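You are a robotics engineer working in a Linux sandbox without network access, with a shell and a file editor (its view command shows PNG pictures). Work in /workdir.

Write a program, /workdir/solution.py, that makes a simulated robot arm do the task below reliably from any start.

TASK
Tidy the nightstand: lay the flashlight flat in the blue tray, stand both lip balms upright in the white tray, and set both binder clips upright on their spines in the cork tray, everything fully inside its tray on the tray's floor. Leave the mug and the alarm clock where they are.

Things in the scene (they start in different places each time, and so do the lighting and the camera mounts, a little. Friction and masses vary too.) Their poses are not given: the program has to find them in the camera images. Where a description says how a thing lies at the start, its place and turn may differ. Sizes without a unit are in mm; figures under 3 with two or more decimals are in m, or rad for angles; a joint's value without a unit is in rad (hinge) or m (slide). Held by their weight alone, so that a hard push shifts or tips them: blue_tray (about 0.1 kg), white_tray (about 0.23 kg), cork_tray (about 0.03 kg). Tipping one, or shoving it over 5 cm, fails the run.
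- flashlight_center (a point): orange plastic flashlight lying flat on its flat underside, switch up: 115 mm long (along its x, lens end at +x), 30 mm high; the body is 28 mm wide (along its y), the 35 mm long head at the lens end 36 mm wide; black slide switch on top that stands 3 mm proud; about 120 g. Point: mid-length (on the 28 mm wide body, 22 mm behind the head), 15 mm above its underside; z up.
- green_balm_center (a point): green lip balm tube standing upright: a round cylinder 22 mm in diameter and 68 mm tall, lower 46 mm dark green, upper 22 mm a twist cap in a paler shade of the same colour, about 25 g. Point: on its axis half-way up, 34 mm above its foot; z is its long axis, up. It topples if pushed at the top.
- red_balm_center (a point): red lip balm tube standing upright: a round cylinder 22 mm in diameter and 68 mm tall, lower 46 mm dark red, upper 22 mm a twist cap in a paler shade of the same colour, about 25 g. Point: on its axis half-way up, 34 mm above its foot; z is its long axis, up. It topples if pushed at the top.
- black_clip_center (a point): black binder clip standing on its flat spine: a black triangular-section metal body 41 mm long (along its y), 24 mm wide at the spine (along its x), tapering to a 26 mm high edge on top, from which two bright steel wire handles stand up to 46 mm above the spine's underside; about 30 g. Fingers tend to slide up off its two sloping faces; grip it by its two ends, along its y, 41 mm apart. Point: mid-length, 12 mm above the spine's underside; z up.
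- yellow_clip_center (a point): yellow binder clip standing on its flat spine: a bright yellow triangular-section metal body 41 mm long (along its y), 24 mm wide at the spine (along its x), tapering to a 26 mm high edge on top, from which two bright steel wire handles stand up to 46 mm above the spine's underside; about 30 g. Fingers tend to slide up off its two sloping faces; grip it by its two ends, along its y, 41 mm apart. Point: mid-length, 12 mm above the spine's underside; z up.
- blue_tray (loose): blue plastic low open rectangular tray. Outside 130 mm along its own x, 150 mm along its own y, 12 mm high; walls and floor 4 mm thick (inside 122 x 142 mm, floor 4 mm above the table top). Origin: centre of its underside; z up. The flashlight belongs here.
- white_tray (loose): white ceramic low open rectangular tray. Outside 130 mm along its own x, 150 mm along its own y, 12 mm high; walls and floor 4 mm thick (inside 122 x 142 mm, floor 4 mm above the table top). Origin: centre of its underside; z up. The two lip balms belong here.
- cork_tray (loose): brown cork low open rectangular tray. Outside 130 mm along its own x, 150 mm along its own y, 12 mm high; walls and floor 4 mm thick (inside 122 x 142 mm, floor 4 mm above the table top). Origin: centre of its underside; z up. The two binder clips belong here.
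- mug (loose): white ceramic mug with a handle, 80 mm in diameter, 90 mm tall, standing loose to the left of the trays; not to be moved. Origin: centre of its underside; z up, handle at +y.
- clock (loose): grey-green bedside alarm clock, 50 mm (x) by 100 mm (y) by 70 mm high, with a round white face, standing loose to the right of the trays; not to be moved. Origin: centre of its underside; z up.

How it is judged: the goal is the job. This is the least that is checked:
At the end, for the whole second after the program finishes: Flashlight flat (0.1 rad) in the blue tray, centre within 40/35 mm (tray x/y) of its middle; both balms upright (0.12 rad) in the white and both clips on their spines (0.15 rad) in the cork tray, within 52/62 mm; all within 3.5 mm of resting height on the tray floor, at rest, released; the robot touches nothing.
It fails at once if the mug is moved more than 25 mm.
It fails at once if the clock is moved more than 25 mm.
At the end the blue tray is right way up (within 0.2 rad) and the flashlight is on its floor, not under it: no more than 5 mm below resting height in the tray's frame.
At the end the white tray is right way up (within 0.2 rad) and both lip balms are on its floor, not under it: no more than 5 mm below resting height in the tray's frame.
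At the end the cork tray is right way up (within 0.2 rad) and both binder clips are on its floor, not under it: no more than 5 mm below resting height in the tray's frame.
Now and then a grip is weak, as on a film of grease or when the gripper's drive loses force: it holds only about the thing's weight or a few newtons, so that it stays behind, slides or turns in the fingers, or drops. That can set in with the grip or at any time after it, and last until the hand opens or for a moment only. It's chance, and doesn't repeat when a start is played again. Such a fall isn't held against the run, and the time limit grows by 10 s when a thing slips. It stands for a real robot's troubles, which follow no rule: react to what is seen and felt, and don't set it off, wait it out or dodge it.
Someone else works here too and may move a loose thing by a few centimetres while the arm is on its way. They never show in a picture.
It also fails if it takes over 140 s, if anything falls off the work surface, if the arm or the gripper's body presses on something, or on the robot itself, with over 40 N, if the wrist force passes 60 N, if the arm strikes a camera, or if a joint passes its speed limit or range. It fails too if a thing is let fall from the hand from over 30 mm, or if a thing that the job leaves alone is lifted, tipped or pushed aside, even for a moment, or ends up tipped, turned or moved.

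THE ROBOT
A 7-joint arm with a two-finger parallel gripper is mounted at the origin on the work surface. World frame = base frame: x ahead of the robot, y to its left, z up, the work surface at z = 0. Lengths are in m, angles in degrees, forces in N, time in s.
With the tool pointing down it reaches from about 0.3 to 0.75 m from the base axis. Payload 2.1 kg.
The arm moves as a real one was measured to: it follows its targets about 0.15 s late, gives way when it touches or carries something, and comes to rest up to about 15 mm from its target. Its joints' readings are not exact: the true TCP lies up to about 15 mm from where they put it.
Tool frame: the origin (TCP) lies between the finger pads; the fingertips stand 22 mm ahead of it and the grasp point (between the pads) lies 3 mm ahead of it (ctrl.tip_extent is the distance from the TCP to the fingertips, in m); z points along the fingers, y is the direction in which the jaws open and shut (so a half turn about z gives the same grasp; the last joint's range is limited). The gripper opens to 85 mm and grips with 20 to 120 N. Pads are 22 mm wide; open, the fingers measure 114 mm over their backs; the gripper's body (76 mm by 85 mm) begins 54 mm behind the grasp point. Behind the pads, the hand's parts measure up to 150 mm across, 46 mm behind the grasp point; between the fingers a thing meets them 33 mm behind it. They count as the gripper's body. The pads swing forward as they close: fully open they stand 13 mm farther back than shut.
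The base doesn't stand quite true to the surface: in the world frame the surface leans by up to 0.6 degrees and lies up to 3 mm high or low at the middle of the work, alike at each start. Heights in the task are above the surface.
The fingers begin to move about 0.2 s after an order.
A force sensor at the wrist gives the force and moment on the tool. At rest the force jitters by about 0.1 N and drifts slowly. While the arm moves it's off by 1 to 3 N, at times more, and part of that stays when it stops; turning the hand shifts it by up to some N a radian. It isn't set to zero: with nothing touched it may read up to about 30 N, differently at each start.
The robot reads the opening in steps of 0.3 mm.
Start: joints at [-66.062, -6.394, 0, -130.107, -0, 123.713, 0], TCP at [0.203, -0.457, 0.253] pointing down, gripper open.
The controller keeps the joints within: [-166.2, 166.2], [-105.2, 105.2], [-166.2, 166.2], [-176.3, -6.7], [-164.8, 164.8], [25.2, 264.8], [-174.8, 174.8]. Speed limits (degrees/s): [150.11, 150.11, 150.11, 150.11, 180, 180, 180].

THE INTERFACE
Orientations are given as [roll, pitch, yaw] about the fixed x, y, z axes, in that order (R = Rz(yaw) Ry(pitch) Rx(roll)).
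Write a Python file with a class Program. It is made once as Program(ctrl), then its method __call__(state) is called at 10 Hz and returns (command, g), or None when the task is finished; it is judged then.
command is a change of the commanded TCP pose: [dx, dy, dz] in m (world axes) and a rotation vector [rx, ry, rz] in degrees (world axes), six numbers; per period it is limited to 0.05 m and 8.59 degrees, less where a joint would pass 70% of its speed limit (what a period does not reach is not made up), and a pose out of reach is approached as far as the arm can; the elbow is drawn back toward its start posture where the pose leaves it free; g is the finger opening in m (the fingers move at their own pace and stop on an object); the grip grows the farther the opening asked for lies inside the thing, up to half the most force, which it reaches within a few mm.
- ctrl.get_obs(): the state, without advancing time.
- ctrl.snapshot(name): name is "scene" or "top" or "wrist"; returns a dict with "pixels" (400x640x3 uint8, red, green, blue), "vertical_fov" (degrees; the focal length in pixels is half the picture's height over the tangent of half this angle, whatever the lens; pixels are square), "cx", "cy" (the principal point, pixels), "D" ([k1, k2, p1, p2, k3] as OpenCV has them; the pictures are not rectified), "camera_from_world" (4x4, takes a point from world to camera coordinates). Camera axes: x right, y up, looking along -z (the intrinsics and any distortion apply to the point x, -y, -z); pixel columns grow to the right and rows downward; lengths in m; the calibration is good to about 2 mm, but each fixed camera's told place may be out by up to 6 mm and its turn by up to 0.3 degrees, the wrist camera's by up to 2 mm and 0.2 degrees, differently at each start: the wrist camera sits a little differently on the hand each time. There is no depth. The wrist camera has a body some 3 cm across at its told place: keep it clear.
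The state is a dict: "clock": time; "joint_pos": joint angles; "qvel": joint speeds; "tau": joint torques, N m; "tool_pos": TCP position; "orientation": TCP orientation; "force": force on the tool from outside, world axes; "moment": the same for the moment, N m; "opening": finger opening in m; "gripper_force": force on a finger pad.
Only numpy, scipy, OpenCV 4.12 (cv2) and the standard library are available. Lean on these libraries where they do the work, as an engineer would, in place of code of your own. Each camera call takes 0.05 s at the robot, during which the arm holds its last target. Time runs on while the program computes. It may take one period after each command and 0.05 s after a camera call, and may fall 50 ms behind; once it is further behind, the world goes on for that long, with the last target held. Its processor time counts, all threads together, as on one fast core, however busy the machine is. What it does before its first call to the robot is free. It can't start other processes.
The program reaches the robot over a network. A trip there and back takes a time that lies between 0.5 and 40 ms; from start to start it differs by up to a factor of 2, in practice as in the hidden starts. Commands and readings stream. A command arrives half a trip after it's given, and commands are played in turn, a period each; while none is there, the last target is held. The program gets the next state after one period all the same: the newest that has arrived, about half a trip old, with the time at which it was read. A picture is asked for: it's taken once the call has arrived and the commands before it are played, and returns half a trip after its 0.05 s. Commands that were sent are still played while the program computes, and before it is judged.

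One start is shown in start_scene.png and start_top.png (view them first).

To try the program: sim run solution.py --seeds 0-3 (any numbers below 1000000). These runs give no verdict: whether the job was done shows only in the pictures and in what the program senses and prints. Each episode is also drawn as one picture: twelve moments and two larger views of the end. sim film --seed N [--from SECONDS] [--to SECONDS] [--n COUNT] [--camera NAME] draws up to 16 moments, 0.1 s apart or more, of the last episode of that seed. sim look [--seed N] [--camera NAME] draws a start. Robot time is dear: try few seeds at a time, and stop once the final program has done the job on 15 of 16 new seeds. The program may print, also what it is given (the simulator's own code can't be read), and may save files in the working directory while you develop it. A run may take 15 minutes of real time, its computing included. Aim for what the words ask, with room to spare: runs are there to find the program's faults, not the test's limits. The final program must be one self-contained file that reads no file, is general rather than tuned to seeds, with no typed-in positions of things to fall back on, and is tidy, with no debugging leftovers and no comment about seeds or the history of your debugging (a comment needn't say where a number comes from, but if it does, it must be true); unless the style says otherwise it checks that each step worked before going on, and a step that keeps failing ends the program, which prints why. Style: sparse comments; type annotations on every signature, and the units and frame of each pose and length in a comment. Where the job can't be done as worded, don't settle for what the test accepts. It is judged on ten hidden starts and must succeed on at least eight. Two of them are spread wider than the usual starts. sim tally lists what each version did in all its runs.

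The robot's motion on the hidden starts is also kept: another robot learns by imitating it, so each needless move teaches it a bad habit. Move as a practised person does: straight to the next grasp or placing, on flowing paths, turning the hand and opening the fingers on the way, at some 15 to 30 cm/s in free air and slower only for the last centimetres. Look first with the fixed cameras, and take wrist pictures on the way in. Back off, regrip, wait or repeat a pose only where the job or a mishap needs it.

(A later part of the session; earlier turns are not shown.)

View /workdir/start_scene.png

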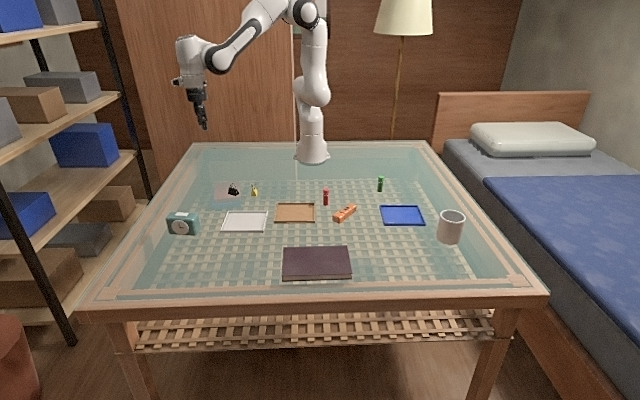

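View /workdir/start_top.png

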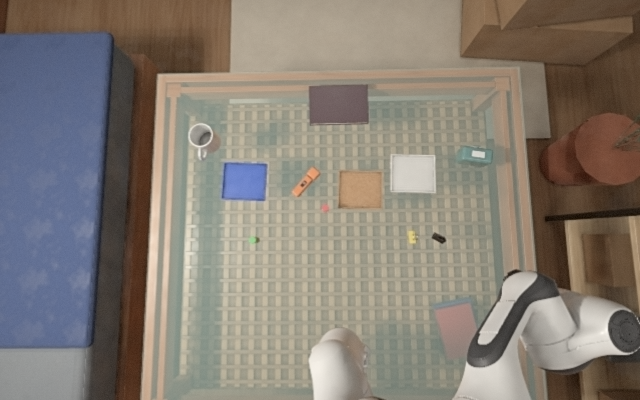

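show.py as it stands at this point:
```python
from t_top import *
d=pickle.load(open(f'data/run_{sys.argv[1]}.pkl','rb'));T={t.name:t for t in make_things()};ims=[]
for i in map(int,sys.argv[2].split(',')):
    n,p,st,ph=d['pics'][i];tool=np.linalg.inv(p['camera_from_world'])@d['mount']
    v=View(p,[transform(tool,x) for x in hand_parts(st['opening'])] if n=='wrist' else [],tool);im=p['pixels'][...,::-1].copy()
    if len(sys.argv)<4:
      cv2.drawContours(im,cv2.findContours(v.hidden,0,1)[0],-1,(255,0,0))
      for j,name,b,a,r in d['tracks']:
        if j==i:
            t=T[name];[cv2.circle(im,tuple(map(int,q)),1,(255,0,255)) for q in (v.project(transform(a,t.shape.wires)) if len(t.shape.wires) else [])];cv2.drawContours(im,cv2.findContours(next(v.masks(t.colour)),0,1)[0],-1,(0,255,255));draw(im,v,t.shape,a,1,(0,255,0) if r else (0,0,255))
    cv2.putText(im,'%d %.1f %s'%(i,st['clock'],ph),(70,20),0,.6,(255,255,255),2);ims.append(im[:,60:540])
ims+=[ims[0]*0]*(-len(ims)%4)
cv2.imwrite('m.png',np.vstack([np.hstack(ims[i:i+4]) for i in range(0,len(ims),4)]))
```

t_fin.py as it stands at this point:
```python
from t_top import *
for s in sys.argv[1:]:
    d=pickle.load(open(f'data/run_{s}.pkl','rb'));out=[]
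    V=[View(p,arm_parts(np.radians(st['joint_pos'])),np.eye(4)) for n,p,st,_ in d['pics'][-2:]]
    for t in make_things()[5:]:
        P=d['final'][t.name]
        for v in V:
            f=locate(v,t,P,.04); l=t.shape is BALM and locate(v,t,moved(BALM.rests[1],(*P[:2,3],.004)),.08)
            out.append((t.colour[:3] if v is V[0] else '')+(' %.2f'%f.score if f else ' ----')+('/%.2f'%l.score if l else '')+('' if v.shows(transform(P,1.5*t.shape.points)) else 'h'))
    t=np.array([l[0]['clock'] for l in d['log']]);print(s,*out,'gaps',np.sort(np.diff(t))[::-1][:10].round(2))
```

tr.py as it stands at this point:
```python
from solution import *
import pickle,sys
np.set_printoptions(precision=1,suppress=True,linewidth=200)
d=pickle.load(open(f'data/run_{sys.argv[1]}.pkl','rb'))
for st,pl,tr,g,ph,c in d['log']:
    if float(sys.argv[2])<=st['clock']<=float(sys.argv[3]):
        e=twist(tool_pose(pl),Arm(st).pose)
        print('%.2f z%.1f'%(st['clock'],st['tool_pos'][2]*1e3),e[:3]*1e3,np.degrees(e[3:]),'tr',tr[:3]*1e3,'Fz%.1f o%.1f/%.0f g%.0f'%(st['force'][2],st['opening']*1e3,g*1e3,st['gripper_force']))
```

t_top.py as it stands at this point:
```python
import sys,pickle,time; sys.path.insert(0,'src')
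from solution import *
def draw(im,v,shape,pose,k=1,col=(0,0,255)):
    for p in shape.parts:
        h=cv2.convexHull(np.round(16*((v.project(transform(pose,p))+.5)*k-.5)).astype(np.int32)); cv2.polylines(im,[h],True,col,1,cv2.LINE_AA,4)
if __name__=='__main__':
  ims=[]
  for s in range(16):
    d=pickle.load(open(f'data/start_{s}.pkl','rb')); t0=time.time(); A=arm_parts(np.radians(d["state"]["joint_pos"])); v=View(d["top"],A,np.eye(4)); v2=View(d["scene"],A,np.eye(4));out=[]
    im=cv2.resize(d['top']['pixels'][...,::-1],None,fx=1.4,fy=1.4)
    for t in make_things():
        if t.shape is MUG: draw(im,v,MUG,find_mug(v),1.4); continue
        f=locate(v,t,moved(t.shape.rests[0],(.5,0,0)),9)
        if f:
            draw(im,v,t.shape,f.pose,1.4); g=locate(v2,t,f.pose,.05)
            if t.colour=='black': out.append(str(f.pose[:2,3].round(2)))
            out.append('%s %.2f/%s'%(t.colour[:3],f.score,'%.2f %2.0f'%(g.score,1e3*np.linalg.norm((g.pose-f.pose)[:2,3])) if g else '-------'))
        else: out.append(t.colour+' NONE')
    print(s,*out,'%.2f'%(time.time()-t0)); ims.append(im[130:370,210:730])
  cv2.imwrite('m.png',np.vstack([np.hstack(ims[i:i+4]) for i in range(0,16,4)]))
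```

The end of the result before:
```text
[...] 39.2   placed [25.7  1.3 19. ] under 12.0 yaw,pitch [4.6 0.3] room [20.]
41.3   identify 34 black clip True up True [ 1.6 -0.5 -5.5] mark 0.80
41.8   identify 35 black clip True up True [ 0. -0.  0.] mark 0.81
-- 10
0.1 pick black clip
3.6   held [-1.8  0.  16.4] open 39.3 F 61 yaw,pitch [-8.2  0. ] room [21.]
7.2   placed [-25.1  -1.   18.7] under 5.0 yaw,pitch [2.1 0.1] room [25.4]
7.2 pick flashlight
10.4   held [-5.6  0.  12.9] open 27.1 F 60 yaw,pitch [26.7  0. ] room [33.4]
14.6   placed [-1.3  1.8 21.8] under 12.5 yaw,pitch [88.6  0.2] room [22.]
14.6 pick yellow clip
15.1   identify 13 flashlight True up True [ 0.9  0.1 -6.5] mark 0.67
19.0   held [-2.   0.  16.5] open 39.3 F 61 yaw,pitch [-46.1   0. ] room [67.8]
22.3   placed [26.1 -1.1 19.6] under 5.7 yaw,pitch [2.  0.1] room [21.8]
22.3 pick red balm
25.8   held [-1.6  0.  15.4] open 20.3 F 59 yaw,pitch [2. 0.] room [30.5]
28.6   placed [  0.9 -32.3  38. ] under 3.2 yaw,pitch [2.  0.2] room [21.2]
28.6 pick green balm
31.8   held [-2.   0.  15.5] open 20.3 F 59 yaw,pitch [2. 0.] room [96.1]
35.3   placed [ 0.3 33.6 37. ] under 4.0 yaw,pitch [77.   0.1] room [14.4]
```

```bash
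cd /workdir; python3 show.py 7 18,19,23,24,25,26,27,22; cp m.png a.png; python3 show.py 9 10,11,12,14; python3 -c "
import cv2,numpy as np,pickle
cv2.imwrite('m.png',np.vstack([cv2.imread(x+'.png') for x in 'am']))
print('\n'.join(e for e in pickle.load(open('data/run_7.pkl','rb'))['ev'] if 13<float(e.split()[0])<30))"; python3 t_fin.py 6 7 8 9 10; python3 tr.py 7 23 28 | cut -d']' -f4 | tr '\n' ';'
```

View /workdir/m.png

```text
13.3   placed [-0.8 -0.4 18.4] under 7.2 yaw,pitch [-88.4   0.2] room [21.]
13.3 pick green balm
13.8   track 13 flashlight 0.92 n1 [-0.8 -2.6 -1.7] dyaw -0.3 under 5.5 tcpz 72
14.2   track 14 green balm 0.87 n1 [ 2.  -1.3  0. ] dyaw 16.7 under 3.6 tcpz 139
14.6   track 15 green balm 0.86 n2 [ 0.3  4.8 -0.3] dyaw -26.0 under 3.3 tcpz 133
15.1   track 16 green balm 0.88 n3 [0.2 1.8 1.7] dyaw -13.6 under 5.0 tcpz 87
16.2   held [ 0.9  0.  15. ] open 20.3 F 59 yaw,pitch [-88.4   0. ] room [18.7]
16.2 put green balm
17.0   hold 17 0.67 
17.0   track 17 white tray 0.84 n1 [-8.6 13.6  0. ] dyaw 1.6 under 4.1 tcpz 138
17.5   hold 18 0.62 
17.5   track 18 white tray 0.78 n1 [ 22.1 -23.1  -0.3] dyaw -2.0 under 3.8 tcpz 128
19.5   placed [  1.3 -32.5  38.8] under 8.6 yaw,pitch [-73.4  -0.2] room [21.7]
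19.5 pick red balm
20.1   track 19 green balm 0.75 n1 [ 0.2 -2.4 -0.2] dyaw 45.4 under 8.5 tcpz 92
21.3   track 20 red balm 0.79 n1 [7.6 1.4 0. ] dyaw -27.0 under 4.1 tcpz 149
21.6   track 21 red balm 0.76 n2 [ 0.9  1.  -1. ] dyaw 0.9 under 3.0 tcpz 130
22.2   track 22 red balm 0.78 n3 [ 1.3  1.4 -4.7] dyaw 0.7 under -1.7 tcpz 81
23.3   held [-3.8  0.  15. ] open 20.3 F 59 yaw,pitch [16.6  0. ] room [13.5]
23.3 put red balm
24.3   hold 23 0.78 
24.3   track 23 white tray False [0. 0. 0.] dyaw 0.0 under 3.6 tcpz 141
24.5   track 23 green balm 0.83 n1 [ 6.9 -3.2 -0. ] dyaw -11.2 under 7.5 tcpz 141
24.9   hold 24 0.71 CHANGED [ 4.9 -0.  19.3  0.  10.5 -0. ]
24.9   track 24 white tray False [0. 0. 0.] dyaw 0.0 under 3.6 tcpz 117
25.5   hold 25 0.81 
25.5   track 25 white tray 0.80 n1 [11.9 10.8 -0.8] dyaw -89.0 under 2.8 tcpz 119
28.6   placed [-0.4 32.5 16.4] under -14.8 yaw,pitch [ 16.6 -10. ] room [16.4]
28.6 pick black clip
29.2   track 26 red balm 0.87 n1 [-11.5  -0.1   0.6] dyaw -2.7 under -14.2 tcpz 91
29.2   identify 26 red balm True up True [-3.5  2.  21.8] mark 0.80
6 ora 0.59  0.47 gre ----h  0.74/0.72 red ----h  0.78/0.74 bla 0.58  0.52 yel 0.84  0.80 gaps [0.49 0.27 0.26 0.26 0.26 0.26 0.25 0.25 0.25 0.25]
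7 ora 0.41  ---- gre 0.56  0.66/0.58 red 0.70  0.63/0.67 bla ----h  0.60 yel ----h  0.80 gaps [0.44 0.31 0.29 0.27 0.25 0.24 0.24 0.23 0.23 0.23]
8 ora 0.53  0.55 gre 0.52  0.71/0.67 red ----h  0.72/0.70 bla ----  0.40 yel 0.77  0.80 gaps [0.45 0.27 0.25 0.25 0.23 0.23 0.22 0.22 0.18 0.18]
9 ora 0.51  0.46 gre 0.59  0.71/0.61 red 0.68  0.92/0.75 bla ----h  ---- yel ----h  0.75 gaps [1.17 0.46 0.26 0.26 0.26 0.24 0.23 0.23 0.23 0.23]
10 ora 0.38  0.40 gre ----h  0.58/0.66 red ----h  0.66/0.70 bla 0.56  0.47 yel 0.83  0.81 gaps [0.44 0.27 0.27 0.25 0.25 0.24 0.24 0.24 0.24 0.24]
 Fz0.2 o38.3/14 g0; Fz0.7 o23.4/14 g0; Fz0.4 o20.3/14 g59; Fz1.5 o20.3/14 g59; Fz2.5 o20.3/14 g59; Fz-0.1 o20.3/14 g59; Fz-0.3 o20.3/14 g59; Fz-1.3 o20.3/14 g59; Fz-1.0 o20.3/14 g59; Fz0.3 o20.3/14 g59; Fz1.9 o20.3/14 g59; Fz1.3 o20.3/14 g59; Fz1.5 o20.3/14 g59; Fz-0.1 o20.3/14 g59; Fz0.8 o20.3/14 g59; Fz1.2 o20.3/14 g59; Fz1.0 o20.3/14 g59; Fz-0.5 o20.3/14 g59; Fz-0.8 o20.3/14 g59; Fz-0.1 o20.3/14 g59; Fz1.3 o20.3/14 g59; Fz0.2 o20.3/14 g59; Fz-0.2 o20.3/14 g59; Fz0.0 o20.3/14 g59; Fz-0.0 o20.3/14 g59; Fz0.1 o20.3/14 g59; Fz0.1 o20.3/14 g59; Fz0.3 o20.3/14 g59; Fz1.1 o20.3/14 g59; Fz0.2 o20.3/14 g59; Fz-0.1 o20.3/14 g59; Fz0.8 o20.3/14 g59; Fz0.3 o20.3/14 g59; Fz0.2 o20.3/14 g59; Fz0.2 o20.3/14 g59; Fz0.0 o20.3/14 g59; Fz0.7 o20.3/14 g59; Fz0.3 o20.3/14 g59; Fz0.1 o20.3/14 g59; Fz-0.0 o20.3/14 g59; Fz0.3 o20.3/14 g59; Fz0.2 o20.3/14 g59; Fz0.4 o20.3/14 g59; Fz0.6 o20.3/14 g59; Fz-0.2 o20.3/14 g59;
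```

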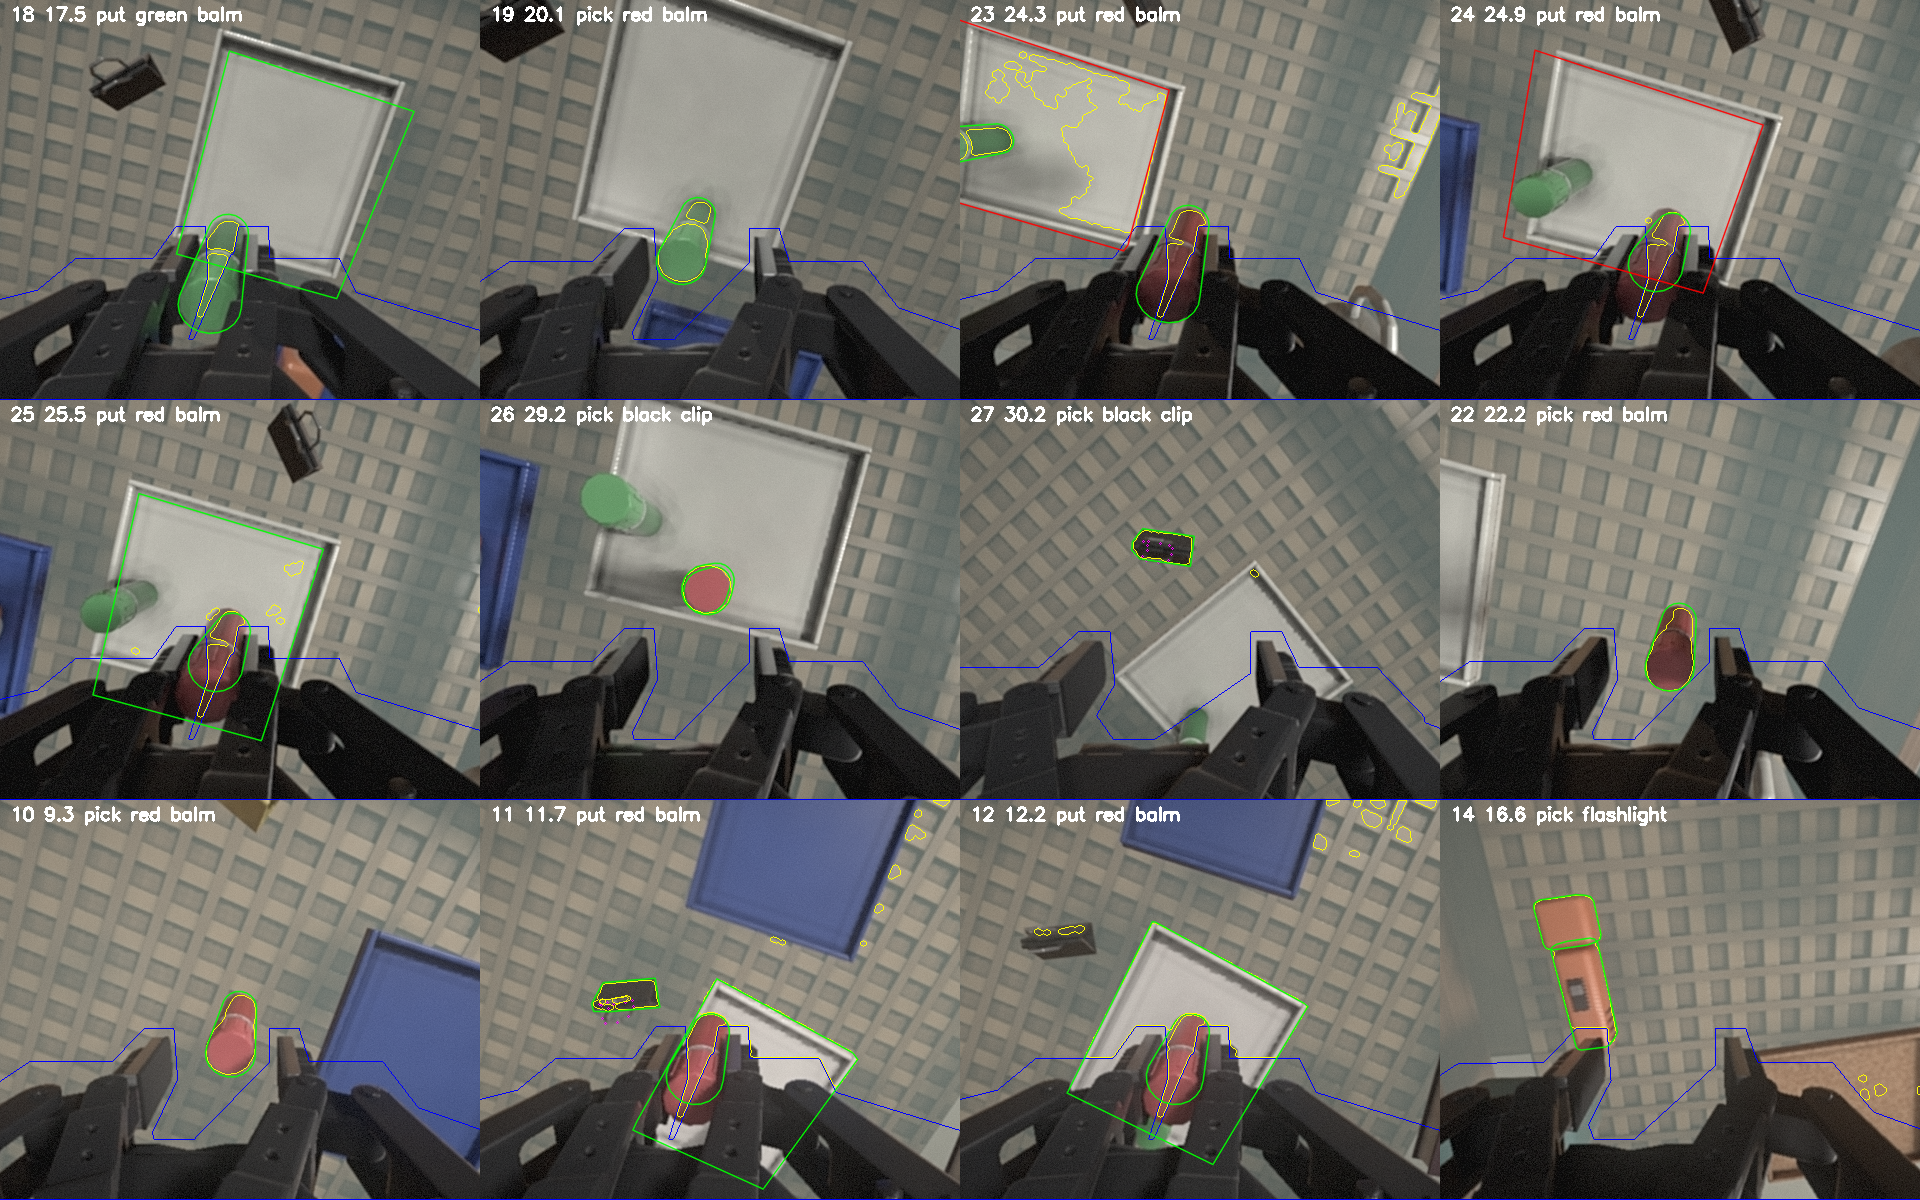

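```bash
cd /workdir; cat > t_w.py <<'E'
from t_top import *
rows=[]
for s,i in ((7,18),(7,24),(1,23),(5,11),(2,29),(11,36)):
    d=pickle.load(open(f'data/run_{s}.pkl','rb'));p=d['pics'][i][1];v=View(p,[],np.eye(4))
    a,b=(cv2.GaussianBlur(x,(0,0),1.5) for x in(v.redness,v.yellowness))
    sc=np.zeros((400,640),np.float32);m=(v.light>.55)
    np.add.at(sc,(np.clip(380-b[m]*2000,0,399).astype(int),np.clip(320+a[m]*2000,0,639).astype(int)),1)
    sc=(np.log1p(sc)*55).clip(0,255);sc[::100]=60;sc[:,20::100]=60
    w=.55*a-b
    g=lambda x:cv2.cvtColor(x.clip(0,255).astype(np.uint8),cv2.COLOR_GRAY2BGR)
    rows.append(np.hstack([p['pixels'][...,::-1],g((w+.12)*2000),g(sc)]))
cv2.imwrite('m.png',cv2.resize(np.vstack(rows),None,fx=.7,fy=.7,interpolation=cv2.INTER_AREA))
E
python3 t_w.py
```

View /workdir/m.png

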